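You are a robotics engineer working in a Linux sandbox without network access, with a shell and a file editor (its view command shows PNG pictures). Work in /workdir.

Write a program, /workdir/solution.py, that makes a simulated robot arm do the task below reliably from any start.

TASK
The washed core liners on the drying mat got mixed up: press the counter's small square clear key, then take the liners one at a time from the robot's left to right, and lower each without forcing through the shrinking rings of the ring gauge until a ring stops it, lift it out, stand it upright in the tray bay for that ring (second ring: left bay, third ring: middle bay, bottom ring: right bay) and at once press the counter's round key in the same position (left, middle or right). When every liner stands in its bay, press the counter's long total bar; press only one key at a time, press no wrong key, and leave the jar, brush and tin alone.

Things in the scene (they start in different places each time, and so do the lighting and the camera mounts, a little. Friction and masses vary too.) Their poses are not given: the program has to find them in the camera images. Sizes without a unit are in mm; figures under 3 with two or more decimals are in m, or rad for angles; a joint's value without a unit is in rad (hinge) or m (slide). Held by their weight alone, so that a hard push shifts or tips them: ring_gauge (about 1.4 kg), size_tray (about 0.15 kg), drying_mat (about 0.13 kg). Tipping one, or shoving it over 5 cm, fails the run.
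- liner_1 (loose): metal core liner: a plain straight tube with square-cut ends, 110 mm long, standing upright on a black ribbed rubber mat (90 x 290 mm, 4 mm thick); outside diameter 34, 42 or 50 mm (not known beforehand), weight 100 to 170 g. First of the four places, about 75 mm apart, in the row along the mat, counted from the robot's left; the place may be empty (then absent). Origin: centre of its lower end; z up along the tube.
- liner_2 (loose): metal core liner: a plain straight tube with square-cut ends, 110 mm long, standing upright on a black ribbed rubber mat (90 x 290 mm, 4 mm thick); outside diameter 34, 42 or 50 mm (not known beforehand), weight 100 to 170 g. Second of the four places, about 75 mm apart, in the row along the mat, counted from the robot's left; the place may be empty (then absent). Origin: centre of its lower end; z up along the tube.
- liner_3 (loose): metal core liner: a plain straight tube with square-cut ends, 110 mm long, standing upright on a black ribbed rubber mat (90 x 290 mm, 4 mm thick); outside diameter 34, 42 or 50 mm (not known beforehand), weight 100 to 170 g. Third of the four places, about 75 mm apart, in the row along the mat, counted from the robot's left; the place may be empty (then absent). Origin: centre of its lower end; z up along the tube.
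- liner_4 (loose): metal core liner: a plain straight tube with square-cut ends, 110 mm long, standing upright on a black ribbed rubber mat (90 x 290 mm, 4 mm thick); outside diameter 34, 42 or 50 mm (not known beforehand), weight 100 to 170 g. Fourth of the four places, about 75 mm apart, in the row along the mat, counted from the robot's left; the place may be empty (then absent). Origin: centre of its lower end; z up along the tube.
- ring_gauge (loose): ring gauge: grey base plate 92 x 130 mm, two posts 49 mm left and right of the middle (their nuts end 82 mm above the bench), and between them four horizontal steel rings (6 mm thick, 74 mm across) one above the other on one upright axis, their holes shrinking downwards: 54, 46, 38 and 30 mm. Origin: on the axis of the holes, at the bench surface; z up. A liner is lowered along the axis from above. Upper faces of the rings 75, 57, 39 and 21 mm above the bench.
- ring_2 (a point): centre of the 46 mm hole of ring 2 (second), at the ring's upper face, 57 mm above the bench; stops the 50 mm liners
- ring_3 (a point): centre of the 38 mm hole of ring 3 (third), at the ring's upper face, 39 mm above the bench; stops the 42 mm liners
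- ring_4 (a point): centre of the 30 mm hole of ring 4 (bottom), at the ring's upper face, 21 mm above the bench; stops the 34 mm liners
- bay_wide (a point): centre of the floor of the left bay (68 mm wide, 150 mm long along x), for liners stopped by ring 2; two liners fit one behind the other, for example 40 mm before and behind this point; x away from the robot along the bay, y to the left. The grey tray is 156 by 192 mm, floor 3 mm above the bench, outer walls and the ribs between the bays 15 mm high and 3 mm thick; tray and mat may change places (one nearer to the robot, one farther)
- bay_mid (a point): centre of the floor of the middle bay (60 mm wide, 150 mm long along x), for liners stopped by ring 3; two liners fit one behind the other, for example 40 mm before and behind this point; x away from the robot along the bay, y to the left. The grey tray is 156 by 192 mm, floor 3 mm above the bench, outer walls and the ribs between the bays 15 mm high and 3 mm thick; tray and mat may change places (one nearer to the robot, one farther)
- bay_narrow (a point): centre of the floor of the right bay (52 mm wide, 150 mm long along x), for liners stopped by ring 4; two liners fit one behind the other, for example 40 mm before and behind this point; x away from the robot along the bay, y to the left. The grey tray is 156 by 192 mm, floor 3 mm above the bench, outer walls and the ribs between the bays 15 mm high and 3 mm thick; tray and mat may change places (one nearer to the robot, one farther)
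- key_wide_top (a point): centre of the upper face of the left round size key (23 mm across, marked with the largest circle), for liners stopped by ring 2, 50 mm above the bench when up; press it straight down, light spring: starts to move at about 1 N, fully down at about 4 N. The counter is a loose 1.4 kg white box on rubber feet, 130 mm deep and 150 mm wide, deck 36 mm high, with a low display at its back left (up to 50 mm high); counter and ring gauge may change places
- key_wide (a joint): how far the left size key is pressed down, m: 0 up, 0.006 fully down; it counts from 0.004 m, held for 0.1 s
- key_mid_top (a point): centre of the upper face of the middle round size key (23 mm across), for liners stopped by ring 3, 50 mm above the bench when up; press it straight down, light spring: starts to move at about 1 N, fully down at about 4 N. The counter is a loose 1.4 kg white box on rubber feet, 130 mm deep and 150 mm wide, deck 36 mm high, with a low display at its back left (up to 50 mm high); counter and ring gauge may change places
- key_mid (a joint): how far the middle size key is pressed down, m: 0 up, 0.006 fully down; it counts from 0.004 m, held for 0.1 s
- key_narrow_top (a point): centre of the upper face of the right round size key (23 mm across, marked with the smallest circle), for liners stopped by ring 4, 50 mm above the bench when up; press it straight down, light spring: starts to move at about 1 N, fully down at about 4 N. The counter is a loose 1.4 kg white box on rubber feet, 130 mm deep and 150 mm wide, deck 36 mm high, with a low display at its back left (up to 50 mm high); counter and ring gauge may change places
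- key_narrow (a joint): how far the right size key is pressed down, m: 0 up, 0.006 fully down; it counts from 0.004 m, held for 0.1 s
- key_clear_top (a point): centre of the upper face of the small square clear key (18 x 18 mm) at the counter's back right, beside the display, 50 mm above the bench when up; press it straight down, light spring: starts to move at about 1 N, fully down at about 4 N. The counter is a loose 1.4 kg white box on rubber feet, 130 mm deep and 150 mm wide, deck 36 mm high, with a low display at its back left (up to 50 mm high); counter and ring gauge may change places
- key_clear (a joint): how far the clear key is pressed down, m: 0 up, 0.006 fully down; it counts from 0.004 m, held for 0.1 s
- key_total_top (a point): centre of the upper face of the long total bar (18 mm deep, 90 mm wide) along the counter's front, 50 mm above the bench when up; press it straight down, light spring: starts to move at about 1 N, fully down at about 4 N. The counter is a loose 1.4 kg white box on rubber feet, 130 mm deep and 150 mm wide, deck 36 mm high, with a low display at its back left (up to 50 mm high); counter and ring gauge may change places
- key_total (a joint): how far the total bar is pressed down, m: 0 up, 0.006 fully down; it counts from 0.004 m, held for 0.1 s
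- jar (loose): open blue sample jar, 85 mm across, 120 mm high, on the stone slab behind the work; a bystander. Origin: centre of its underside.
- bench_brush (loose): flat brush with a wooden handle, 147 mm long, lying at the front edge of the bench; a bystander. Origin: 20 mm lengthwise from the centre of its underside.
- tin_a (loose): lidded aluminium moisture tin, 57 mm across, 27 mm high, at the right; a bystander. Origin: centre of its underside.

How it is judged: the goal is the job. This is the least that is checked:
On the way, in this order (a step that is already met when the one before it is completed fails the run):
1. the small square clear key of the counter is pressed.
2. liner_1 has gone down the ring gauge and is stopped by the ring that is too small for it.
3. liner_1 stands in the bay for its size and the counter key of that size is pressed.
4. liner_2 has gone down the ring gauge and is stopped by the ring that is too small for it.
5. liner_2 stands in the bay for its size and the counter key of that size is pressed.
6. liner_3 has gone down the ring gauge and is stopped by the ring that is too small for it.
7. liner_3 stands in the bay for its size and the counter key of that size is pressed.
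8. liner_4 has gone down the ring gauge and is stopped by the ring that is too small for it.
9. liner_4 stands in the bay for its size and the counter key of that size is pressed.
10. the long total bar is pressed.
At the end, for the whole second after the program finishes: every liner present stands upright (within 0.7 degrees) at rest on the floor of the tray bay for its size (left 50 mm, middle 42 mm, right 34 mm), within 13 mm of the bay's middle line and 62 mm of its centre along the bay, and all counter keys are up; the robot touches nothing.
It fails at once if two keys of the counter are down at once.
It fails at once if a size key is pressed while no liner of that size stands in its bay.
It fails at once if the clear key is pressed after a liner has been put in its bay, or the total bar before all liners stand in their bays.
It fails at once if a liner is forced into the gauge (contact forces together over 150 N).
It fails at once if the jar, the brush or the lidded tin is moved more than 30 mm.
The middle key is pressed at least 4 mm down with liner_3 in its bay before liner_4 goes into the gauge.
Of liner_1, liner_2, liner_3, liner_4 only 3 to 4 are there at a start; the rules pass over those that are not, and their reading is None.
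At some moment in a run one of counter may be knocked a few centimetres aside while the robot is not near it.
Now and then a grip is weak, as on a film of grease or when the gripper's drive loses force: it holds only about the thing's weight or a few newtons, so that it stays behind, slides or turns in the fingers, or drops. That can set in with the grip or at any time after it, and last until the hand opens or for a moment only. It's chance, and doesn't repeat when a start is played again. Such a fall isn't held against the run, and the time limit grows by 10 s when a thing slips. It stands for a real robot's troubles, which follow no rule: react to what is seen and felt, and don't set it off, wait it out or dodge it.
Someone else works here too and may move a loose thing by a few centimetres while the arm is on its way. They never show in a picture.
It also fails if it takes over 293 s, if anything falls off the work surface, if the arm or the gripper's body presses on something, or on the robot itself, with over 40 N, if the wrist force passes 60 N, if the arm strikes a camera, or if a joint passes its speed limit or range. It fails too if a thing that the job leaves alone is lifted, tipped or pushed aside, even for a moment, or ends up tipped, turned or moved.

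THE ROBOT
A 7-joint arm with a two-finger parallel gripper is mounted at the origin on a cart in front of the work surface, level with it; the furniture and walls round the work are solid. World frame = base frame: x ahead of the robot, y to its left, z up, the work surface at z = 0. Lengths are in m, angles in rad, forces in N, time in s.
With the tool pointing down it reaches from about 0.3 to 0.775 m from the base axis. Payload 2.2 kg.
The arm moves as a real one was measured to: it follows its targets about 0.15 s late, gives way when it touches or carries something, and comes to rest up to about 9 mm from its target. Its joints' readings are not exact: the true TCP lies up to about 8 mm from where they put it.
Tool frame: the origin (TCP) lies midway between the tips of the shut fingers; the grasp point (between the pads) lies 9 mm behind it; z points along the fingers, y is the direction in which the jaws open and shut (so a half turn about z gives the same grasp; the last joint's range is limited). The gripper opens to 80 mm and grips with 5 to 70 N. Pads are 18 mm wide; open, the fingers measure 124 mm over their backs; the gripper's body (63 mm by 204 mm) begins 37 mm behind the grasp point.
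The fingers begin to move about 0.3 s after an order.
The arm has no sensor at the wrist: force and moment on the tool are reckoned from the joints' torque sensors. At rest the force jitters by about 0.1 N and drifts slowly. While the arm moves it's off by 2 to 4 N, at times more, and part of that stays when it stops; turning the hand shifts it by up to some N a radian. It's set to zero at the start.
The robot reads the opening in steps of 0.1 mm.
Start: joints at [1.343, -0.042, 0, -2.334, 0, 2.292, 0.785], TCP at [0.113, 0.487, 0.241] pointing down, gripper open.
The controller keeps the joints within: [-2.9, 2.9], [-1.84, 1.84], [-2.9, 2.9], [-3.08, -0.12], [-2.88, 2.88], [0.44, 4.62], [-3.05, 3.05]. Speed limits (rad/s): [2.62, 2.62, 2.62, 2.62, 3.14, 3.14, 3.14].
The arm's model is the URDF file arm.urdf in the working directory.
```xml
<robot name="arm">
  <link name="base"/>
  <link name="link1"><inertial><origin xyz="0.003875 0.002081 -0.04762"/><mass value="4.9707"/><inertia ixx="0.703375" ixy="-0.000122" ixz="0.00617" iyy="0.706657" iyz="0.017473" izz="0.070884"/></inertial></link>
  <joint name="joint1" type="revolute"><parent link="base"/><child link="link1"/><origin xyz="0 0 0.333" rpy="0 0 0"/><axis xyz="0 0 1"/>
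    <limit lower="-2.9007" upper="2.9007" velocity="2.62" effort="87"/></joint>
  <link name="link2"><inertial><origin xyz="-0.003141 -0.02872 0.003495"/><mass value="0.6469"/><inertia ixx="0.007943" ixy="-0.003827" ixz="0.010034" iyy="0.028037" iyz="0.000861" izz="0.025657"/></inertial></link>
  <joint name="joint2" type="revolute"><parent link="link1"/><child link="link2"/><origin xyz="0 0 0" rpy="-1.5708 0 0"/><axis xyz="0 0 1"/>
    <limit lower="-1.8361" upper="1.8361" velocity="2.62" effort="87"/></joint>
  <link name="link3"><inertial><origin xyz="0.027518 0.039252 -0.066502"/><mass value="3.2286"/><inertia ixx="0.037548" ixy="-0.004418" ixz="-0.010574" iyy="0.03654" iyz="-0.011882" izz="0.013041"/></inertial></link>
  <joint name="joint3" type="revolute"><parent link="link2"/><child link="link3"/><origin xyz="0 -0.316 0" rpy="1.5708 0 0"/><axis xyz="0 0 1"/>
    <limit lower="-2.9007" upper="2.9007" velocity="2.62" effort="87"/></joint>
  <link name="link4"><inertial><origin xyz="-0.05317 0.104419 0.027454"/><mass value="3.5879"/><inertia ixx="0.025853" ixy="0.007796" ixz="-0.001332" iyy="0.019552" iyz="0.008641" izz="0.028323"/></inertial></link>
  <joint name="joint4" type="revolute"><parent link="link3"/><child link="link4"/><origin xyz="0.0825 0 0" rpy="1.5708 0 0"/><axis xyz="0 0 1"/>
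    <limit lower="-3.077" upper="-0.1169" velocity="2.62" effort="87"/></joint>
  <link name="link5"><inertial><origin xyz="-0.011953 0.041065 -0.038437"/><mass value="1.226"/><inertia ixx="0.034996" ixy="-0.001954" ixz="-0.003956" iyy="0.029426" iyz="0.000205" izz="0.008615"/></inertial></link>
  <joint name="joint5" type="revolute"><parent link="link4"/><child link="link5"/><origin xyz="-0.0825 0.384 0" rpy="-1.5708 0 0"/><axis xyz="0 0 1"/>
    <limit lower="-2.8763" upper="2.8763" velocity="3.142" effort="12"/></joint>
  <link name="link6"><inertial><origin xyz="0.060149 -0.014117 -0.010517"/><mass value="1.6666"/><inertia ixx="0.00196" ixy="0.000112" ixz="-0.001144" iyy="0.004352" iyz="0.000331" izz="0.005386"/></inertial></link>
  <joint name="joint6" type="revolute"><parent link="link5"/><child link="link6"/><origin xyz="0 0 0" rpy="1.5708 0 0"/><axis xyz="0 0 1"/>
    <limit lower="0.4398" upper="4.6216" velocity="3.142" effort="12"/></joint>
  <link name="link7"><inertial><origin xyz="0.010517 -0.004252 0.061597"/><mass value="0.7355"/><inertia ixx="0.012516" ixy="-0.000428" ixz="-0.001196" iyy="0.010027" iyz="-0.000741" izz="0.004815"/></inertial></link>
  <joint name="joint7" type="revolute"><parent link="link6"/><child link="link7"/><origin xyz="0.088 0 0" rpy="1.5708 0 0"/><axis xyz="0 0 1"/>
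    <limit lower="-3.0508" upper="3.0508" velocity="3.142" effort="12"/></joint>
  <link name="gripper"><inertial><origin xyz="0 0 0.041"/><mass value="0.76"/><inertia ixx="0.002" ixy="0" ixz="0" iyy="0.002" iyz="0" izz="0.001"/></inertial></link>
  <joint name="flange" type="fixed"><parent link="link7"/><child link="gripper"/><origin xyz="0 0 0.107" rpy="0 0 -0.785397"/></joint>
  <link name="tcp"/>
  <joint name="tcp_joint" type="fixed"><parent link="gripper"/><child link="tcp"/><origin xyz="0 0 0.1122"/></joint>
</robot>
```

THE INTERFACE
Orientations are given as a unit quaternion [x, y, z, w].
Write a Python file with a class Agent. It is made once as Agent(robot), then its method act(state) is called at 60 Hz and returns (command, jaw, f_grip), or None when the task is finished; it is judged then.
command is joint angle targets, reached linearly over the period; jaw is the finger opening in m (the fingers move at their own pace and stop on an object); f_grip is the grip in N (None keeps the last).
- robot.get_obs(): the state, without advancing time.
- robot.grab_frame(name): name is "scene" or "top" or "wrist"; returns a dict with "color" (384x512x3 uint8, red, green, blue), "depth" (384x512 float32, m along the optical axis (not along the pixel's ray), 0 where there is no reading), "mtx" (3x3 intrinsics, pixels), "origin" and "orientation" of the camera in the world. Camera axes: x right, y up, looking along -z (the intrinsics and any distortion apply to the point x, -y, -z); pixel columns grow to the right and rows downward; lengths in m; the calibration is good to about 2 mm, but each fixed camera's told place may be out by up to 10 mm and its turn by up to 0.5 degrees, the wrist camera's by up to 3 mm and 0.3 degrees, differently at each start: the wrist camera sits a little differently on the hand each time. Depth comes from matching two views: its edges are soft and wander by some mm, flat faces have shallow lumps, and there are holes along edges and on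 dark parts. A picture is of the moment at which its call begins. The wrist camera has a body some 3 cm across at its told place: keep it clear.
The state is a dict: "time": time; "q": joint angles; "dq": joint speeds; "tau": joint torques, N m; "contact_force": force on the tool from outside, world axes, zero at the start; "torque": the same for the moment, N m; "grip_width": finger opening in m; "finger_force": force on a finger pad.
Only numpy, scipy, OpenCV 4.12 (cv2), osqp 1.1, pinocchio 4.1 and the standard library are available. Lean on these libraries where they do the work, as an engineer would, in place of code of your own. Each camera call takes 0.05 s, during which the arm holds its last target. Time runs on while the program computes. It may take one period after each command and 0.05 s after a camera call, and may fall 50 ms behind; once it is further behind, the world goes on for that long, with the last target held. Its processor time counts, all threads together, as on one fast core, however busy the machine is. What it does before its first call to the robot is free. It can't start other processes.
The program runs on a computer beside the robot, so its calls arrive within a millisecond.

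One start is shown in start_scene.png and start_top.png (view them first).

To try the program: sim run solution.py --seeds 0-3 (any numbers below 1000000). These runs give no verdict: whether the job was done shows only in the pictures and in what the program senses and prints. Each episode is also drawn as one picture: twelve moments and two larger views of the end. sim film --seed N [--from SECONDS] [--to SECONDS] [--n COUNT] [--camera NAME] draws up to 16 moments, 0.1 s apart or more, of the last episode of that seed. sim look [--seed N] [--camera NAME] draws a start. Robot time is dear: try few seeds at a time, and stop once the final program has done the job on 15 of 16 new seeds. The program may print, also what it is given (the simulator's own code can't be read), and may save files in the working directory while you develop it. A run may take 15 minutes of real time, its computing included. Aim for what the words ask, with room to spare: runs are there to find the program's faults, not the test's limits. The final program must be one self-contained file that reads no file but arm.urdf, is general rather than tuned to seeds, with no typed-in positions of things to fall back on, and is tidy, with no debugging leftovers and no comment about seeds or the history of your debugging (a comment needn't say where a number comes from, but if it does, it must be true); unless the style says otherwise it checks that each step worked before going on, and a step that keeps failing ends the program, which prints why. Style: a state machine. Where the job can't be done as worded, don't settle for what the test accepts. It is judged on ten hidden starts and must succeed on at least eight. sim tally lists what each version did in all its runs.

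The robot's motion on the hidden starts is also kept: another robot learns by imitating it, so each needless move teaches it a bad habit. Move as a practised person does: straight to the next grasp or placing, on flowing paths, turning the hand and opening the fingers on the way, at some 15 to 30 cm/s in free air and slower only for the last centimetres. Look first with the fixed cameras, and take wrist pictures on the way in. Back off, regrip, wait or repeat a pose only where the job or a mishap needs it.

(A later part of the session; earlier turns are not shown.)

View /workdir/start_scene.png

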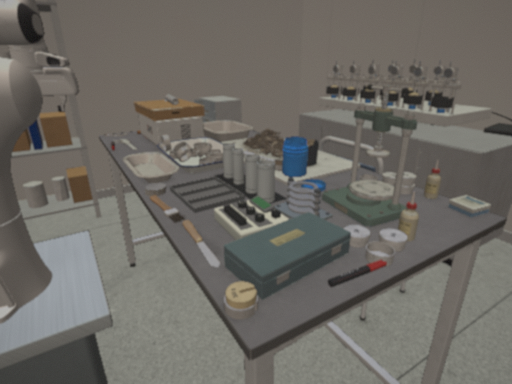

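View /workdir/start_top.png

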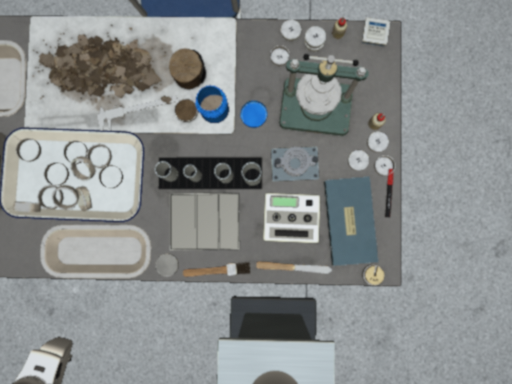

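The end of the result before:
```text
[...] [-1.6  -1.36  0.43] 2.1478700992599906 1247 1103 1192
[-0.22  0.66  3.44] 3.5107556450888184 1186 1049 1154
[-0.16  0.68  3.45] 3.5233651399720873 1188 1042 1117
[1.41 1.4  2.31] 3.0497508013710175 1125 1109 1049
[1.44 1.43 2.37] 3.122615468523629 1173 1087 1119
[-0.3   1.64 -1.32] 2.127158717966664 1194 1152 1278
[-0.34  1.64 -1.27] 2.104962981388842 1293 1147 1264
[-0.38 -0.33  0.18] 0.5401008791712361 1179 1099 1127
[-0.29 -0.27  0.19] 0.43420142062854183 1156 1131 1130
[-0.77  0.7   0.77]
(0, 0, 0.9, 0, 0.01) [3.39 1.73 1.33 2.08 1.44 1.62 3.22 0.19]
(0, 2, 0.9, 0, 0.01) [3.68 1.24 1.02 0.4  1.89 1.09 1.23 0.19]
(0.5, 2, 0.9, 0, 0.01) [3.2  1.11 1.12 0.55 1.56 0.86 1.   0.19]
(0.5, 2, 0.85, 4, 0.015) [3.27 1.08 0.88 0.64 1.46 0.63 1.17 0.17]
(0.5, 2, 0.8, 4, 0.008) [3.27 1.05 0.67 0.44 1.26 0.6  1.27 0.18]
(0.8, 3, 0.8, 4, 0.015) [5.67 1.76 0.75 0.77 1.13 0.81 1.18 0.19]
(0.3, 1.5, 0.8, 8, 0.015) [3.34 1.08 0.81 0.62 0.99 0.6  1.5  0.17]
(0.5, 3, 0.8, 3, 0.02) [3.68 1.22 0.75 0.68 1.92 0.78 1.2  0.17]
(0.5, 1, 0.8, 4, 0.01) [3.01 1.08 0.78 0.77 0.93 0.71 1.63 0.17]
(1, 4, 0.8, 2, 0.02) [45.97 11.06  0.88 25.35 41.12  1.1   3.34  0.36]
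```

```bash
cd /workdir; cat > dev/p1.py <<'E'
"""Gauge, sort and count the core liners.

Layers, from the bottom up: Arm (kinematics, self-calibration, joint servo), Path (smooth
tool reference), View (a levelled depth picture and the searches in it), Agent (the state
machine).  A pose is [x, y, z, yaw, tilt about x, tilt about y] of the TCP; a planar pose
of a thing is [x, y, yaw].  Lengths are in m, angles in rad.
"""
from collections import deque
from dataclasses import dataclass

import cv2
import numpy as np
import pinocchio as pin
from scipy.optimize import least_squares
from scipy.spatial.transform import Rotation

cv2.setNumThreads(1)

DT = 1 / 60
UP = np.array([0.0, 0.0, 1.0])

# The things
LENGTH, WALL = 0.110, 0.002
MAT_TOP, TRAY_FLOOR, TRAY_TOP = 0.004, 0.003, 0.015
TRAY_HALF = np.array([0.078, 0.096])
MAT_PLACES = (0.1125, 0.0375, -0.0375, -0.1125)
GAUGE_MOUTH, GAUGE_TOP = 0.075, 0.082
DECK, KEY_TOP, KEY_TRAVEL = 0.036, 0.050, 0.006
KEYS = {"wide": (0.0, 0.042), "mid": (0.0, 0.0), "narrow": (0.0, -0.042),
        "clear": (0.042, -0.045), "total": (-0.042, 0.0)}


@dataclass(frozen=True)
class Size:
    name: str
    radius: float
    ring: float     # height of the ring that stops it
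    bay: float      # middle line of its bay, to the left of the tray's centre


SIZES = (Size("wide", 0.025, 0.057, 0.059), Size("mid", 0.021, 0.039, -0.008),
         Size("narrow", 0.017, 0.021, -0.067))

# The hand
JAW_MAX = 0.080
PAD = 0.009         # the grasp point lies this far behind the TCP
BITE = 0.032        # the TCP reaches this far below a liner's upper end
GRIP = 40.0


def nearest_size(radius):
    return min(SIZES, key=lambda size: abs(size.radius - radius))


def turn(yaw):
    c, s = np.cos(yaw), np.sin(yaw)
    return np.array([[c, -s], [s, c]])


def to_world(planar, local):
    return planar[:2] + turn(planar[2]) @ local


def to_local(planar, xy):
    return (xy - planar[:2]) @ turn(planar[2])


def unit(v):
    return v / np.linalg.norm(v)


def make_pose(xy, z, yaw, tilt=(0.0, 0.0)):
    return np.array([xy[0], xy[1], z, yaw, tilt[0], tilt[1]])


def rotation(pose):
    c, s = np.cos(pose[3]), np.sin(pose[3])
    return pin.exp3(np.array([pose[4], pose[5], 0.0])) @ np.array([[c, s, 0], [s, -c, 0], [0, 0, -1.0]])


def swing(a, b):
    """Rotation vector of the shortest turn from unit vector a to unit vector b."""
    axis = np.cross(a, b)
    sine = np.linalg.norm(axis)
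    return axis * np.arctan2(sine, a @ b) / max(sine, 1e-9)


def told_camera(frame):
    """The camera's told pose, with axes x right, y down, z ahead."""
    axes = Rotation.from_quat(frame["orientation"]).as_matrix() * [1, -1, -1]
    return pin.SE3(axes, np.array(frame["origin"], float))


# --------------------------------------------------------------------------- motion

class Arm:
    """Kinematics with estimated joint offsets, and a servo that offsets lag and friction."""

    JOINT_K = np.diag([40.0, 30, 50, 25, 35, 25, 10])
    JOINT_D = np.diag([4.0, 6, 5, 5, 3, 2, 1])
    HAND_K = np.array([750.0, 750, 750, 15, 15, 15])
    HAND_D = np.array([37.0, 37, 37, 2, 2, 2])
    FRICTION = np.array([0.95, 1.45, 0.55, 0.68, 0.8, 0.88, 0.37])
    DELAY = 5       # periods before a target takes effect

    def __init__(self):
        self.model = pin.buildModelFromUrdf("arm.urdf")
        self.data = self.model.createData()
        self.tcp_id = self.model.getFrameId("tcp")
        self.flange_id = self.model.getFrameId("gripper")
        self.low = self.model.lowerPositionLimit + 0.05
        self.high = self.model.upperPositionLimit - 0.05
        # Kalman state: seven joint offsets, the wrist camera's turn (3) and a height bias.
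        self.errors = np.zeros(11)
        self.covariance = np.diag(np.square([1e-4] + [0.008] * 5 + [1e-4] + [0.003] * 3 + [0.001]))
        self.offsets = np.zeros(7)      # follows errors[:7] gently
        self.mount = None
        self.integral, self.drag = np.zeros(7), np.zeros(7)
        self.wanted, self.velocity, self.acceleration = None, np.zeros(7), np.zeros(7)

    def start(self, q):
        self.wanted = deque([q.copy()] * (self.DELAY + 1), self.DELAY + 1)

    def forward(self, q):
        return pin.updateFramePlacement(self.model, self.moved(q), self.tcp_id).copy()

    def moved(self, q):
        pin.forwardKinematics(self.model, self.data, q)
        return self.data

    def jacobian(self, q, frame):
        return pin.computeFrameJacobian(self.model, self.data, q, frame, pin.LOCAL_WORLD_ALIGNED)

    def inverse(self, pose, q, steps=2):
        """Newton steps towards the pose, with the elbow kept up (joint 3 at zero)."""
        goal = rotation(pose)
        for _ in range(steps):
            hand = self.forward(q)
            miss = np.r_[pose[:3] - hand.translation, pin.log3(goal @ hand.rotation.T), -q[2]]
            rows = np.vstack([self.jacobian(q, self.tcp_id), np.eye(7)[2]])
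            step = np.linalg.solve(rows.T @ rows + 1e-5 * np.eye(7), rows.T @ miss)
            q = np.clip(q + step / max(1.0, np.abs(step).max() / 0.4), self.low, self.high)
        return q

    def reaches(self, pose):
        q = self.inverse(pose, self.wanted[-1], 10)
        hand = self.forward(q)
        return (np.linalg.norm(hand.translation - pose[:3]) < 1e-3
                and np.linalg.norm(pin.log3(rotation(pose) @ hand.rotation.T)) < 0.01
                and min((q - self.low).min(), (self.high - q).min()) > 0.08)

    def camera(self, q):
        """Best estimate of the hand's and the wrist camera's poses at joint readings q."""
        hand = self.forward(q + self.errors[:7])
        return hand, hand * self.mount * pin.SE3(pin.exp3(self.errors[7:10]), np.zeros(3))

    def calibrate(self, q, normal, distance):
        """Learn from the bench plane as the wrist camera sees it; False if it is implausible."""
        hand, camera = self.camera(q)
        miss = np.r_[swing(camera.rotation @ normal, UP)[:2],
                     distance - camera.translation[2] - self.errors[10]]
        jacobian = self.jacobian(q + self.errors[:7], self.tcp_id)
        at_camera = jacobian[:3] - pin.skew(camera.translation - hand.translation) @ jacobian[3:]
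        rows = np.zeros((3, 11))
        rows[:2, :7], rows[:2, 7:10] = jacobian[3:5], camera.rotation[:2]
        rows[2, :7], rows[2, 10] = at_camera[2], 1.0
        spread = np.linalg.inv(rows @ self.covariance @ rows.T + np.diag(np.square([0.002, 0.002, 0.0005])))
        if miss @ spread @ miss > 25:
            self.covariance *= 1.2
            return False
        gain = self.covariance @ rows.T @ spread
        self.errors = self.errors + gain @ miss
        self.covariance = self.covariance - gain @ rows @ self.covariance
        self.covariance[1:6, 1:6] += np.eye(5) * 1e-4 ** 2
        return True

    def advance(self, pose):
        """Move the joint reference on by one period."""
        q = self.inverse(pose, self.wanted[-1])
        velocity = (q - self.wanted[-1]) / DT
        self.acceleration = (velocity - self.velocity) / DT
        self.velocity = velocity
        self.wanted.append(q)
        self.offsets += 0.1 * (self.errors[:7] - self.offsets)

    def stop_at(self, pose):
        self.start(self.inverse(pose, self.wanted[-1]))
        self.velocity, self.acceleration = np.zeros(7), np.zeros(7)

    def command(self, q, yielding, lead):
        """Joint targets.  While yielding there is no feedback, so the arm gives way."""
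        jacobian = self.jacobian(q, self.flange_id)
        stiffness = jacobian.T * self.HAND_K @ jacobian + self.JOINT_K
        damping = jacobian.T * self.HAND_D @ jacobian + self.JOINT_D
        inertia = pin.crba(self.model, self.data, q) + 0.05 * np.eye(7)
        miss = np.zeros(7) if yielding else np.clip(self.wanted[0] - q - self.offsets, -0.02, 0.02)
        self.integral = np.clip(self.integral + 1.5 * DT * stiffness @ miss,
                                -2 * self.FRICTION, 2 * self.FRICTION)
        self.drag += 0.4 * (0.8 * self.FRICTION * np.tanh((self.velocity + 6 * miss) / 0.012) - self.drag)
        torque = damping @ self.velocity + inertia @ self.acceleration + self.drag + self.integral
        target = self.wanted[-1] - self.offsets + lead * self.velocity + 0.3 * miss
        return np.clip(target + np.linalg.solve(stiffness, torque), self.low, self.high)


class Path:
    """A lead point runs along waypoints; two moving averages round its corners and speeds."""

    TURN_RATE, TILT_RATE = 1.3, 0.7

    def __init__(self, pose):
        self.stop_at(pose)

    def stop_at(self, pose):
        self.lead, self.pose, self.ahead = pose.copy(), pose.copy(), deque()
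        self.filters = [deque([pose.copy()] * n, n) for n in (16, 9)]

    def follow(self, waypoints):
        """Replace what lies ahead by (pose, speed) pairs."""
        self.ahead = deque(waypoints)

    @property
    def at_rest(self):
        return not self.ahead and np.abs(self.pose - self.lead).max() < 1e-4

    def step(self):
        time = DT
        while self.ahead and time > 0:
            goal, speed = self.ahead[0]
            gap = goal - self.lead
            needed = max(np.linalg.norm(gap[:3]) / speed, abs(gap[3]) / self.TURN_RATE,
                         np.linalg.norm(gap[4:]) / self.TILT_RATE)
            if needed <= time:
                self.lead = self.ahead.popleft()[0].copy()
            else:
                self.lead = self.lead + gap * time / needed
            time -= needed
        self.pose = self.lead
        for window in self.filters:
            window.append(self.pose)
            self.pose = sum(window) / len(window)
        return self.pose


def upper_hull(s, z):
    """Indices of the taut string over the profile z(s)."""
    hull = []
    for i in range(len(s)):
        while len(hull) > 1:
            a, b = hull[-2:]
            if (z[b] - z[a]) * (s[i] - s[a]) > (z[i] - z[a]) * (s[b] - s[a]) + 1e-9:
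                break
            hull.pop()
        hull.append(i)
    return hull


def hand_gaps(pose, opening, points):
    """Distance of each point from the hand: fingertips, finger roots, body, camera, wrist."""
    local = (points - pose[:3]) @ rotation(pose)
    folded = np.c_[local[:, 0], np.abs(local[:, 1]), local[:, 2]]
    half = opening / 2
    boxes = (((-0.009, half, -0.017), (0.009, half + 0.015, 0.0)),
             ((-0.011, half, -0.046), (0.011, half + 0.025, -0.017)),
             ((-0.032, 0.0, -0.115), (0.032, 0.102, -0.046)),
             ((0.0, 0.0, -0.115), (0.088, 0.030, -0.075)),
             ((-0.050, 0.0, -0.280), (0.050, 0.050, -0.115)))
    return np.min([np.linalg.norm(np.maximum(np.maximum(low - folded, folded - high), 0), axis=1)
                   for low, high in boxes], axis=0)


# --------------------------------------------------------------------------- seeing

def box(x, y, cx, cy, half_x, half_y):
    """Signed distance from a rectangle."""
    return np.maximum(np.abs(x - cx) - half_x, np.abs(y - cy) - half_y)


def key_outline(x, y):
    rounds = [np.hypot(x - KEYS[s.name][0], y - KEYS[s.name][1]) - 0.0115 for s in SIZES]
    return np.min(rounds + [box(x, y, *KEYS["clear"], 0.009, 0.009),
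                            box(x, y, *KEYS["total"], 0.009, 0.045)], axis=0)


def key_plan(x, y):
    return np.where(box(x, y, 0.045, 0.022, 0.024, 0.046) < 0, np.inf, key_outline(x, y))


def deck_plan(x, y):
    return box(x, y, 0, 0, 0.064, 0.074)


def ring_plan(x, y):
    lugs = (np.abs(x) < 0.018) & (np.abs(y) > 0.031)
    return np.where(lugs, np.inf, np.abs(np.hypot(x, y) - 0.032) - 0.005)


def rib_plan(x, y):
    ribs = [box(x, y, 0, at, 0.078, 0.002) for at in (0.0945, 0.0235, -0.0395, -0.0945)]
    return np.min(ribs + [box(x, y, at, 0, 0.002, 0.096) for at in (0.0765, -0.0765)], axis=0)


def mat_plan(x, y):
    return box(x, y, 0, 0, 0.045, 0.145)


class Shape:
    """Templates of a thing's outline at one or more heights: positive inside, negative round it."""

    COARSE, FINE = 0.003, 0.001

    def __init__(self, half, layers, turns=True):
        self.heights = [height for height, _ in layers]
        self.turns = turns
        self.templates = {}
        for cell, band in ((self.COARSE, 0.012), (self.FINE, 0.005)):
            n = int((half + band) / cell)
            y, x = np.mgrid[-n:n + 1, -n:n + 1] * cell
            self.templates[cell] = [self.template(plan(x, y), cell, band) for _, plan in layers]

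    @staticmethod
    def template(distance, cell, band):
        weight = np.clip(-2 * distance / cell, -1, 1) * (np.abs(distance) < band)
        weight[weight < 0] *= weight[weight > 0].sum() / -weight[weight < 0].sum()
        return weight.astype(np.float32)


def vertex(before, at, after):
    """Offset of a parabola's peak from its middle sample."""
    bend = before - 2 * at + after
    return float(np.clip((before - after) / (2 * bend), -1, 1)) if bend < 0 else 0.0


@dataclass
class Match:
    planar: np.ndarray
    agreement: float    # of the part that is in sight, -1 to 1
    coverage: float     # share of the outline in sight
    sharpness: float    # how well the weaker of x and y is pinned down


class View:
    """One picture, as points in the world."""

    def __init__(self, frame, camera, max_step):
        self.color, self.mtx = frame["color"], np.array(frame["mtx"])
        depth = cv2.medianBlur(np.asarray(frame["depth"], np.float32), 3)
        kernel = np.ones((3, 3), np.uint8)
        step = cv2.dilate(depth, kernel) - cv2.erode(depth, kernel)
        self.valid = depth > 0
        self.smooth = self.valid & (step < max_step)
        rows, columns = depth.shape
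        u = ((np.arange(columns) - self.mtx[0, 2]) / self.mtx[0, 0]).astype(np.float32)
        v = ((np.arange(rows) - self.mtx[1, 2]) / self.mtx[1, 1]).astype(np.float32)
        self.local = cv2.merge([u[None] * depth, v[:, None] * depth, depth])
        self.place(camera)

    def place(self, camera):
        self.camera = camera
        self.xyz = cv2.transform(self.local, camera.homogeneous[:3].astype(np.float32))
        self.z = np.ascontiguousarray(self.xyz[..., 2])

    def points(self, stride):
        return self.xyz[::stride, ::stride][self.smooth[::stride, ::stride]].astype(float)

    def bench(self, tolerance, band):
        """The lowest large plane near z = 0 as (normal in camera axes, camera height), or None."""
        points = self.points(4)
        points = points[np.abs(points[:, 2]) < band] - self.camera.translation * [1, 1, 0]
        if len(points) < 600:
            return None
        random = np.random.default_rng(0)
        rows, z = np.c_[points[:, :2], np.ones(len(points))], points[:, 2]
        triples = random.integers(len(z), size=(200, 3))
        triples = triples[np.abs(np.linalg.det(rows[triples])) > 1e-3]
        if not len(triples):
            return None
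        planes = np.linalg.solve(rows[triples], z[triples][..., None])[..., 0]
        sample = random.integers(len(z), size=800)
        above = z[sample] - planes @ rows[sample].T
        below = (above < -2 * tolerance) & (above > -8 * tolerance)
        plane = planes[np.argmax((np.abs(above) < tolerance).sum(1) - 3 * below.sum(1))]
        for _ in range(3):
            on = np.abs(z - rows @ plane) < 1.2 * tolerance
            plane = np.linalg.lstsq(rows[on], z[on], rcond=None)[0]
        if on.sum() < 400 or np.linalg.eigvalsh(np.cov(points[on, :2].T))[0] < 0.025 ** 2:
            return None
        normal = unit(np.array([-plane[0], -plane[1], 1.0]))
        return self.camera.rotation.T @ normal, (self.camera.translation[2] - plane[2]) * normal[2]

    def level(self, camera, normal, distance):
        """Place the camera so that the given plane becomes z = 0."""
        axes = pin.exp3(swing(camera.rotation @ normal, UP)) @ camera.rotation
        self.place(pin.SE3(axes, np.r_[camera.translation[:2], distance]))

    def at_height(self, height, tolerance):
        """+1 where the surface is at that height, -1 where it is lower, 0 where hidden or unknown."""
        above = (self.z - np.float32(height)) / np.float32(tolerance)
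        return np.where(above > 0, np.clip(3 - 2 * above, 0, 1), np.clip(4 + 4 * above, -1, 1)) * self.valid

    def plan(self, image, height, planar, cell, n):
        """The image laid on the level plane at that height, 2n + 1 cells square round a planar pose."""
        grid = np.zeros((3, 3))
        grid[:2, :2] = turn(planar[2]) * cell
        grid[:, 2] = np.r_[to_world(planar, [-n * cell] * 2), height] - self.camera.translation
        return cv2.warpPerspective(image, self.mtx @ self.camera.rotation.T @ grid, (2 * n + 1,) * 2,
                                   flags=cv2.INTER_LINEAR | cv2.WARP_INVERSE_MAP)

    def scan(self, shape, images, guess, cell, reach, yaws):
        """Best fit of the shape's templates within reach of the guess, over the given turns."""
        templates, slack = shape.templates[cell], int(reach / cell)
        size = len(templates[0])
        layers = list(zip(images, shape.heights, templates))
        poses = [guess + [0, 0, yaw] for yaw in yaws]
        plans = [[self.plan(image, height, pose, cell, size // 2 + slack) for image, height, _ in layers]
                 for pose in poses]
        scores = np.array([sum(cv2.matchTemplate(p, t, cv2.TM_CCORR) for p, t in zip(plan, templates))
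                           for plan in plans])
        k, i, j = np.unravel_index(np.argmax(scores[:, 1:-1, 1:-1]), scores[:, 1:-1, 1:-1].shape)
        i, j = i + 1, j + 1
        along_x, along_y = scores[k, i, j - 1:j + 2], scores[k, i - 1:i + 2, j]
        shift = cell * np.array([j - slack + vertex(*along_x), i - slack + vertex(*along_y)])
        yaw = poses[k][2]
        if 0 < k < len(yaws) - 1:
            yaw += (yaws[1] - yaws[0]) * vertex(*scores[k - 1:k + 2].max(axis=(1, 2)))
        total = sum(np.abs(t).sum() for t in templates)
        seen = sum(np.abs(p[i:i + size, j:j + size] * t).sum() for p, t in zip(plans[k], templates))
        sharpness = min(2 * line[1] - line[0] - line[2] for line in (along_x, along_y))
        return Match(np.r_[to_world(poses[k], shift), yaw], scores[k, i, j] / max(seen, 1e-6),
                     seen / total, sharpness / total)

    def find(self, shape, images, guess, reach, turn_by=0.3):
        """Coarse, then fine search for a shape; images hold the evidence for each of its heights."""
        yaws = np.arange(-turn_by, turn_by + 0.01, 0.06) if shape.turns else [0.0]
        coarse = self.scan(shape, images, guess, shape.COARSE, reach, yaws)
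        yaws = np.linspace(-0.03, 0.03, 5) if shape.turns else [0.0]
        return self.scan(shape, images, coarse.planar, shape.FINE, 0.006, yaws)

    def sees_past(self, xy):
        """Whether the view passes freely through the place where a liner would stand."""
        spots = np.c_[np.tile(xy, (8, 1)), np.linspace(0.03, 0.11, 8)]
        local = (spots - self.camera.translation) @ self.camera.rotation
        pixels = np.round(local @ self.mtx.T / local[:, 2:]).astype(int)[:, :2]
        inside = ((pixels >= 0) & (pixels < self.z.shape[::-1])).all(1) & (local[:, 2] > 0)
        u, v = pixels[inside].T
        aside = np.linalg.norm(self.xyz[v, u, :2] - xy, axis=1)
        return np.sum(self.valid[v, u] & (aside > 0.045) & (self.z[v, u] < spots[inside, 2])) >= 3


@dataclass(eq=False)
class Liner:
    xy: np.ndarray
    radius: float
    top: float


def ring_template(radius, cell, width):
    n = int(0.034 / cell)
    y, x = np.mgrid[-n:n + 1, -n:n + 1] * cell
    off = np.abs(np.hypot(x, y) - radius + WALL / 2)
    on, beside = off <= width, (off > width) & (off <= width + 0.004)
    return (on / on.sum() - beside / beside.sum()).astype(np.float32)


RIM_CELL = 0.0015
RIMS = [ring_template(size.radius, RIM_CELL, 0.0015) for size in SIZES]


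def standing_liners(points, eye):
    """Upright liners among wrist camera points: circles in the plan above the gauge's height."""
    high = points[(points[:, 2] > GAUGE_TOP + 0.005) & (points[:, 2] < 0.18)]
    high = high[np.abs(high[:, :2] - eye[:2]).max(1) < 0.24]
    if len(high) < 60:
        return []
    corner = high[:, :2].min(0) - 0.05
    cells = np.round((high[:, :2] - corner) / RIM_CELL).astype(int)
    grid = np.zeros(cells.max(0) + 35, np.float32)
    grid[cells[:, 0], cells[:, 1]] = 1
    scores = np.array([cv2.filter2D(grid, -1, rim) for rim in RIMS])
    found = []
    for _ in range(6):
        k, i, j = np.unravel_index(np.argmax(scores), scores.shape)
        if scores[k, i, j] < 0.3:
            break
        scores[:, max(i - 18, 0):i + 19, max(j - 18, 0):j + 19] = 0
        xy, radius = corner + RIM_CELL * np.array([i, j]), SIZES[k].radius
        near = points[(np.linalg.norm(points[:, :2] - xy, axis=1) < radius + 0.004) & (points[:, 2] > 0.06)]
        for _ in range(4):
            out = near[:, :2] - xy
            distance = np.linalg.norm(out, axis=1)
            inner = np.einsum("ij,ij->i", out, eye[:2] - near[:, :2]) < 0
            miss = distance - radius + WALL * inner
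            on = np.abs(miss) < 0.0025
            xy = xy + np.linalg.lstsq(out[on] / distance[on, None], miss[on], rcond=None)[0]
        sectors = np.unique((np.arctan2(out[on, 1], out[on, 0]) // (np.pi / 8)))
        if on.mean() > 0.7 and len(sectors) >= 9:
            found.append(Liner(xy, radius, np.percentile(near[on, 2], 99.5) + 0.001))
    return found


@dataclass
class Tube:
    """A liner in any attitude: the centre of one end, and the direction to the other."""
    end: np.ndarray
    axis: np.ndarray
    radius: float

    def at(self, along):
        return self.end + along * self.axis

    def split(self, points):
        """Each point's distance along the axis and off the outer surface."""
        along = (points - self.end) @ self.axis
        return along, np.linalg.norm(points - self.end - np.outer(along, self.axis), axis=1) - self.radius

    def fitted(self, points):
        """The tube shifted sideways and swung to fit the points; its ends are not adjusted."""
        side = unit(np.cross(self.axis, np.eye(3)[np.argmin(np.abs(self.axis))]))
        basis = np.array([side, np.cross(self.axis, side)])

        def varied(x):
            return Tube(self.end + x[:2] @ basis, unit(self.axis + x[2:] @ basis / LENGTH), self.radius)

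        points = points[::max(1, len(points) // 500)]
        return varied(least_squares(lambda x: varied(x).split(points)[1], np.zeros(4), loss="cauchy",
                                    f_scale=0.0007, x_scale=0.001, max_nfev=12, ftol=1e-4).x)


def tube_in_hand(points, before):
    """The held liner (end = upper end) from points in tool axes, or None if it is not there."""
    radius = before.radius
    points = points[(np.abs(points[:, 1]) < radius - 0.002) & (np.abs(points[:, 0]) < 0.1)
                    & (points[:, 2] > -0.044) & (points[:, 2] < LENGTH)]
    if len(points) < 300:
        return None
    pivot = before.at((-PAD - before.end[2]) / before.axis[2])
    guesses = [before] + [Tube(pivot - 0.02 * axis, axis, radius) for axis in
                          (np.array([np.sin(a), 0, np.cos(a)]) for a in np.linspace(-0.6, 0.6, 21))]
    sample = points[::max(1, len(points) // 400)]
    tube = max(guesses, key=lambda guess: np.sum(np.abs(guess.split(sample)[1]) < 0.003))
    near = points[np.abs(tube.split(points)[1]) < 0.005]
    if len(near) < 300:
        return None
    tube = tube.fitted(near)
    along, off = tube.split(points)
    along = along[np.abs(off) < 0.001]
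    if len(along) < 300 or np.ptp(along) < 0.06:
        return None
    return Tube(tube.at(np.percentile(along, 0.3)), tube.axis, radius)


def mount_error(points, opening):
    """How far off the pads' sides, faces and shoulders appear, from points in tool axes."""
    error = np.zeros(3)
    for _ in range(4):
        x, y, z = (points - error).T
        depth = np.abs(y) - opening / 2
        on_pad = (z > -0.014) & (z < -0.004)
        side = on_pad & (depth > 0.003) & (depth < 0.011) & (np.abs(x - 0.009) < 0.005)
        face = on_pad & (np.abs(depth) < 0.005) & (np.abs(x) < 0.006)
        shoulder = (depth > 0.002) & (depth < 0.006) & (np.abs(x) < 0.006) & (np.abs(z + 0.0165) < 0.005)
        left, right = face & (y > 0), face & (y < 0)
        if min(part.sum() for part in (side, left, right, shoulder)) < 20:
            return np.zeros(3)
        error += [np.median(x[side]) - 0.0087, (np.median(y[left]) + np.median(y[right])) / 2,
                  np.median(z[shoulder]) + 0.0165]
    return error


SHAPES = {"counter": Shape(0.075, [(DECK, deck_plan), (KEY_TOP, key_plan)]),
          "gauge": Shape(0.037, [(GAUGE_MOUTH, ring_plan)], turns=False),
          "tray": Shape(0.096, [(0.011, rib_plan)]),
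          "mat": Shape(0.145, [(MAT_TOP, mat_plan)])}


def find_close_up(view, name, guess, reach):
    """The counter, gauge or tray in a wrist picture: a planar pose, or None."""
    shape = SHAPES[name]
    tolerance = 0.005 if name == "tray" else 0.002
    match = view.find(shape, [view.at_height(h, tolerance) for h in shape.heights], guess, reach)
    view.match = match
    sure = match.agreement > 0.7 and match.coverage > 0.3 and match.sharpness > 0.005
    return match.planar if sure else None


def top_view(frame):
    view = View(frame, told_camera(frame), np.inf)
    plane = view.bench(0.003, 0.03)
    if plane is not None:
        view.level(view.camera, *plane)
    return view


def find_from_above(view, name):
    """The best match for a thing anywhere in the arm's reach, in the top camera's picture."""
    grey = cv2.cvtColor(view.color, cv2.COLOR_RGB2GRAY).astype(np.float32)
    bench = np.median(grey[view.valid & (np.abs(view.z) < 0.003)])
    if name == "counter":
        white = np.clip(4 * (grey / bench - 1.3), -1, 1)
        images = [(white + view.at_height(0.042, 0.016)) / 2, -white]
    elif name == "gauge":
        images = [view.at_height(GAUGE_MOUTH, 0.018)]
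    elif name == "mat":
        images = [np.clip(5 * (0.6 - grey / bench), -1, 1)]
    else:
        lines = cv2.morphologyEx(grey, cv2.MORPH_BLACKHAT, np.ones((5, 5), np.uint8))
        images = [(np.clip(25 * lines / bench, 0, 2) - 1) * (np.abs(view.z) < 0.02)]
    images = [image.astype(np.float32) for image in images]
    return view.find(SHAPES[name], images, np.array([0.54, 0.0, 0.0]), 0.36)


def liners_from_above(view, mat):
    """Bright rims near the mat's four places, in the top camera's picture."""
    grey = cv2.cvtColor(view.color, cv2.COLOR_RGB2GRAY).astype(np.float32)
    grey /= np.median(grey[view.valid & (np.abs(view.z) < 0.003)])
    found = []
    for place in MAT_PLACES:
        centre = np.r_[to_world(mat, [0, place]), 0]
        plan = view.plan(grey, MAT_TOP + LENGTH, centre, RIM_CELL, len(RIMS[0]) // 2 + 15)
        scores = np.array([cv2.matchTemplate(plan, rim, cv2.TM_CCORR) for rim in RIMS])
        k, i, j = np.unravel_index(np.argmax(scores), scores.shape)
        view.dbg = getattr(view, "dbg", []) + [round(float(scores.max()), 3)]
        if scores[k, i, j] > 0.09:
            found.append(Liner(centre[:2] + RIM_CELL * (np.array([j, i]) - 15), SIZES[k].radius, MAT_TOP + LENGTH))
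    return found
E
cat > dev/t1.py <<'E'
from p1 import *
import pickle,time
np.set_printoptions(precision=3,suppress=True,linewidth=200)
ims=[]
for k in range(8):
    f=pickle.load(open(f'data/cap{k}.pkl','rb'))['top'][0];t=time.process_time();v=top_view(f);im=cv2.resize(f['color'][...,::-1],None,fx=2,fy=2)
    def px(p):
        l=v.mtx@v.camera.rotation.T@(p-v.camera.translation);return tuple((l[:2]/l[2]*2+.5).round().astype(int))
    for n in SHAPES:
        m=find_from_above(v,n);print(k,n,m.planar,'%.2f %.2f %.4f'%(m.agreement,m.coverage,m.sharpness))
        for o in {'counter':KEYS.values(),'gauge':[(0,0)],'tray':[(a*.078,b*.096) for a in(-1,1) for b in(-1,1)],'mat':[(a*.045,b*.145) for a in(-1,1) for b in(-1,1)]}[n]:
            cv2.circle(im,px(np.r_[to_world(m.planar,o),SHAPES[n].heights[-1]]),2,(0,0,255),-1)
    L=liners_from_above(v,m.planar);print(v.dbg,[l.radius for l in L],time.process_time()-t)
    for l in L: cv2.circle(im,px(np.r_[l.xy,.114]),2,(0,255,0),-1)
    ims.append(im[240:560,260:700])
cv2.imwrite('data/a.png',np.vstack([np.hstack(ims[:4]),np.hstack(ims[4:])]))
log,fr=pickle.load(open('data/probe.pkl','rb'));A=Arm();G={'counter':[.48,-.02,0],'gauge':[.65,-.03,0],'tray':[.48,.2,0]}
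for f in fr:
    q=f['st']['q'];A.mount=A.forward(q).inverse()*told_camera(f);t=time.process_time()
    v=View(f,A.camera(q)[1],.012);pl=v.bench(.001,.02);ok=A.calibrate(q,*pl);v.level(A.camera(q)[1],*pl);print(f['n'],ok,A.errors*1e3,'%.3f'%(time.process_time()-t))
    for n in G:
        t=time.process_time();r=find_close_up(v,n,np.array(G[n]),.07);m=v.match;print('   ',n,r is not None,m.planar*1e3,'%.2f %.2f %.4f  %.3f'%(m.agreement,m.coverage,m.sharpness,time.process_time()-t))
    t=time.process_time();print('   ',[(l.xy*1e3,l.radius,round(l.top,4)) for l in standing_liners(v.points(2),v.camera.translation)],'%.3f'%(time.process_time()-t))
E
python dev/t1.py
```

View /workdir/data/a.png

```text
0 counter [ 0.475 -0.027  0.098] 0.58 0.76 0.0108
0 gauge [ 0.647 -0.04   0.   ] 0.58 0.83 0.0205
0 tray [ 0.476  0.193 -0.058] 0.62 0.73 0.0230
0 mat [0.629 0.204 0.016] 0.86 0.80 0.0188
[0.179, 0.228, 0.223, 0.201] [0.021, 0.017, 0.021, 0.025] 0.27079756599999993
1 counter [ 0.481 -0.028 -0.066] 0.77 0.72 0.0178
1 gauge [ 0.623 -0.047  0.   ] 0.74 0.80 0.0223
1 tray [0.607 0.195 0.01 ] 0.53 0.71 0.0250
1 mat [ 0.459  0.193 -0.034] 0.96 0.81 0.0147
[0.031, 0.168, 0.2, 0.212] [0.017, 0.021, 0.025] 0.23254139299999999
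2 counter [ 0.636 -0.044  0.128] 0.61 0.75 0.0140
2 gauge [ 0.485 -0.035  0.   ] 0.77 0.81 0.0269
2 tray [ 0.463  0.191 -0.041] 0.55 0.72 0.0153
2 mat [ 0.619  0.199 -0.045] 0.91 0.77 0.0171
[0.133, 0.19, 0.152, 0.187] [0.021, 0.017, 0.021, 0.025] 0.23631863499999994
3 counter [ 0.615 -0.034 -0.117] 0.60 0.78 0.0158
3 gauge [ 0.475 -0.033  0.   ] 0.66 0.82 0.0193
3 tray [0.602 0.199 0.049] 0.63 0.70 0.0289
3 mat [ 0.459  0.209 -0.009] 0.93 0.80 0.0148
[0.136, 0.196, 0.181, 0.197] [0.021, 0.017, 0.021, 0.025] 0.1861757820000003
4 counter [ 0.626 -0.032  0.129] 0.74 0.74 0.0151
4 gauge [ 0.479 -0.02   0.   ] 0.75 0.82 0.0230
4 tray [ 0.471  0.2   -0.053] 0.44 0.71 0.0143
4 mat [ 0.614  0.199 -0.04 ] 0.90 0.79 0.0175
[0.165, 0.194, 0.207, 0.035] [0.021, 0.017, 0.021] 0.2171026669999998
5 counter [ 0.483 -0.024 -0.033] 0.95 0.68 0.0278
5 gauge [ 0.636 -0.044  0.   ] 0.46 0.83 0.0123
5 tray [ 0.605  0.192 -0.017] 0.37 0.76 0.0225
5 mat [ 0.47   0.202 -0.052] 0.96 0.78 0.0137
[0.165, 0.223, 0.193, 0.041] [0.021, 0.017, 0.021] 0.22101998999999983
6 counter [ 0.631 -0.044 -0.095] 0.75 0.71 0.0186
6 gauge [ 0.467 -0.025  0.   ] 0.69 0.82 0.0172
6 tray [ 0.449  0.205 -0.028] 0.40 0.72 0.0101
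6 mat [ 0.618  0.203 -0.012] 0.87 0.76 0.0153
[0.125, 0.013, 0.152, 0.127] [0.021, 0.021, 0.025] 0.2184807580000001
7 counter [ 0.469 -0.032  0.149] 0.83 0.70 0.0182
7 gauge [ 0.622 -0.047  0.   ] 0.68 0.80 0.0175
7 tray [ 0.599  0.202 -0.014] 0.50 0.69 0.0251
7 mat [0.459 0.203 0.038] 0.96 0.79 0.0142
[0.175, 0.215, 0.228, 0.248] [0.021, 0.017, 0.021, 0.025] 0.20537049100000004
a True [ 0.     1.357 -1.356 -2.217  9.142 -7.012  0.    -1.83  -0.982 -0.306  0.212] 0.024
    counter True [468.185 -31.363 109.548] 0.85 0.34 0.0133  0.038
    gauge False [598.656  41.      0.   ] 0.86 0.04 -0.0001  0.002
    tray True [465.89  190.283 -46.396] 0.89 0.91 0.0952  0.025
    [] 0.002
counter True [ 0.     2.136 -0.497 -1.336 14.061 -8.229 -0.    -1.295  2.042  0.681  0.201] 0.006
    counter True [465.346 -27.246 107.256] 0.76 0.93 0.0152  0.039
    gauge True [634.168 -36.165   0.   ] 0.94 0.48 0.0296  0.002
    tray False [463.865 193.08  -50.484] 0.52 0.39 0.0127  0.024
    [(array([624.354,  96.837]), 0.025, np.float64(0.1143))] 0.009
counter2 True [ 0.     6.168  2.691  3.08  15.148 -9.057 -0.    -1.103  2.481  0.824  0.212] 0.008
    counter True [466.946 -24.864 113.525] 0.84 0.60 0.0293  0.038
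    gauge True [635.591 -34.693   0.   ] 0.97 0.38 0.0255  0.002
    tray False [546.677 153.83  265.718] 0.11 0.13 0.0004  0.023
    [] 0.005
gauge True [ 0.     7.939  4.711  4.192 16.414 -8.565  0.    -0.74   3.014  1.097  0.513] 0.005
    counter True [466.886 -25.413 115.752] 0.85 0.42 0.0133  0.038
    gauge True [636.852 -33.716   0.   ] 0.92 0.96 0.0726  0.002
    tray False [465.112 195.268 -33.055] 0.51 0.31 0.0106  0.024
    [(array([625.433,  99.177]), 0.025, np.float64(0.1139))] 0.011
tray True [ 0.     7.908  4.376  4.218 17.546 -8.519 -0.    -0.461  3.719  1.274  0.512] 0.006
    counter False [470.168 -24.457 115.717] 0.98 0.15 0.0047  0.038
    gauge False [582.735  41.193   0.   ] 0.83 0.02 0.0002  0.002
    tray True [465.371 197.865 -46.008] 0.79 0.91 0.0851  0.024
    [(array([607.514, 248.904]), 0.017, np.float64(0.1143)), (array([616.691, 179.106]), 0.021, np.float64(0.1145))] 0.018
liners True [ 0.     8.465  4.081  4.635 18.095 -8.861 -0.     0.066  3.831  1.313  0.638] 0.005
    counter False [547.045  13.718 270.   ] 1.00 0.06 -0.0000  0.037
    gauge False [ 579. -101.    0.] 0.00 0.00 0.0000  0.002
    tray True [465.842 196.782 -47.758] 0.82 0.73 0.0173  0.023
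    [(array([617.671, 317.215]), 0.021, np.float64(0.1134)), (array([607.519, 247.743]), 0.017, np.float64(0.1139)), (array([616.512, 177.966]), 0.021, np.float64(0.1137))] 0.024
liner1 True [  0.      9.394   2.167   5.646  19.074 -10.013   0.      1.03    3.743   1.293   0.801] 0.006
    counter False [ 391.093  -66.658 -330.   ] 0.00 0.00 0.0000  0.038
    gauge False [ 579. -101.    0.] 0.00 0.00 0.0000  0.002
    tray False [464.45  195.264 -51.252] 0.88 0.24 0.0201  0.024
    [(array([607.822, 246.068]), 0.017, np.float64(0.1153)), (array([617.956, 315.523]), 0.021, np.float64(0.1146))] 0.015
liner1b True [  0.     10.016   1.494   6.317  19.661 -10.558   0.      1.542   3.763   1.365   0.885] 0.006
    counter False [ 391.093  -66.658 -330.   ] 0.00 0.00 0.0000  0.039
    gauge False [ 579. -101.    0.] 0.00 0.00 0.0000  0.002
    tray False [465.13  195.344 -50.04 ] 0.89 0.18 0.0072  0.030
    [(array([608.029, 246.001]), 0.017, np.float64(0.1156)), (array([618.306, 315.492]), 0.021, np.float64(0.1149))] 0.022
```

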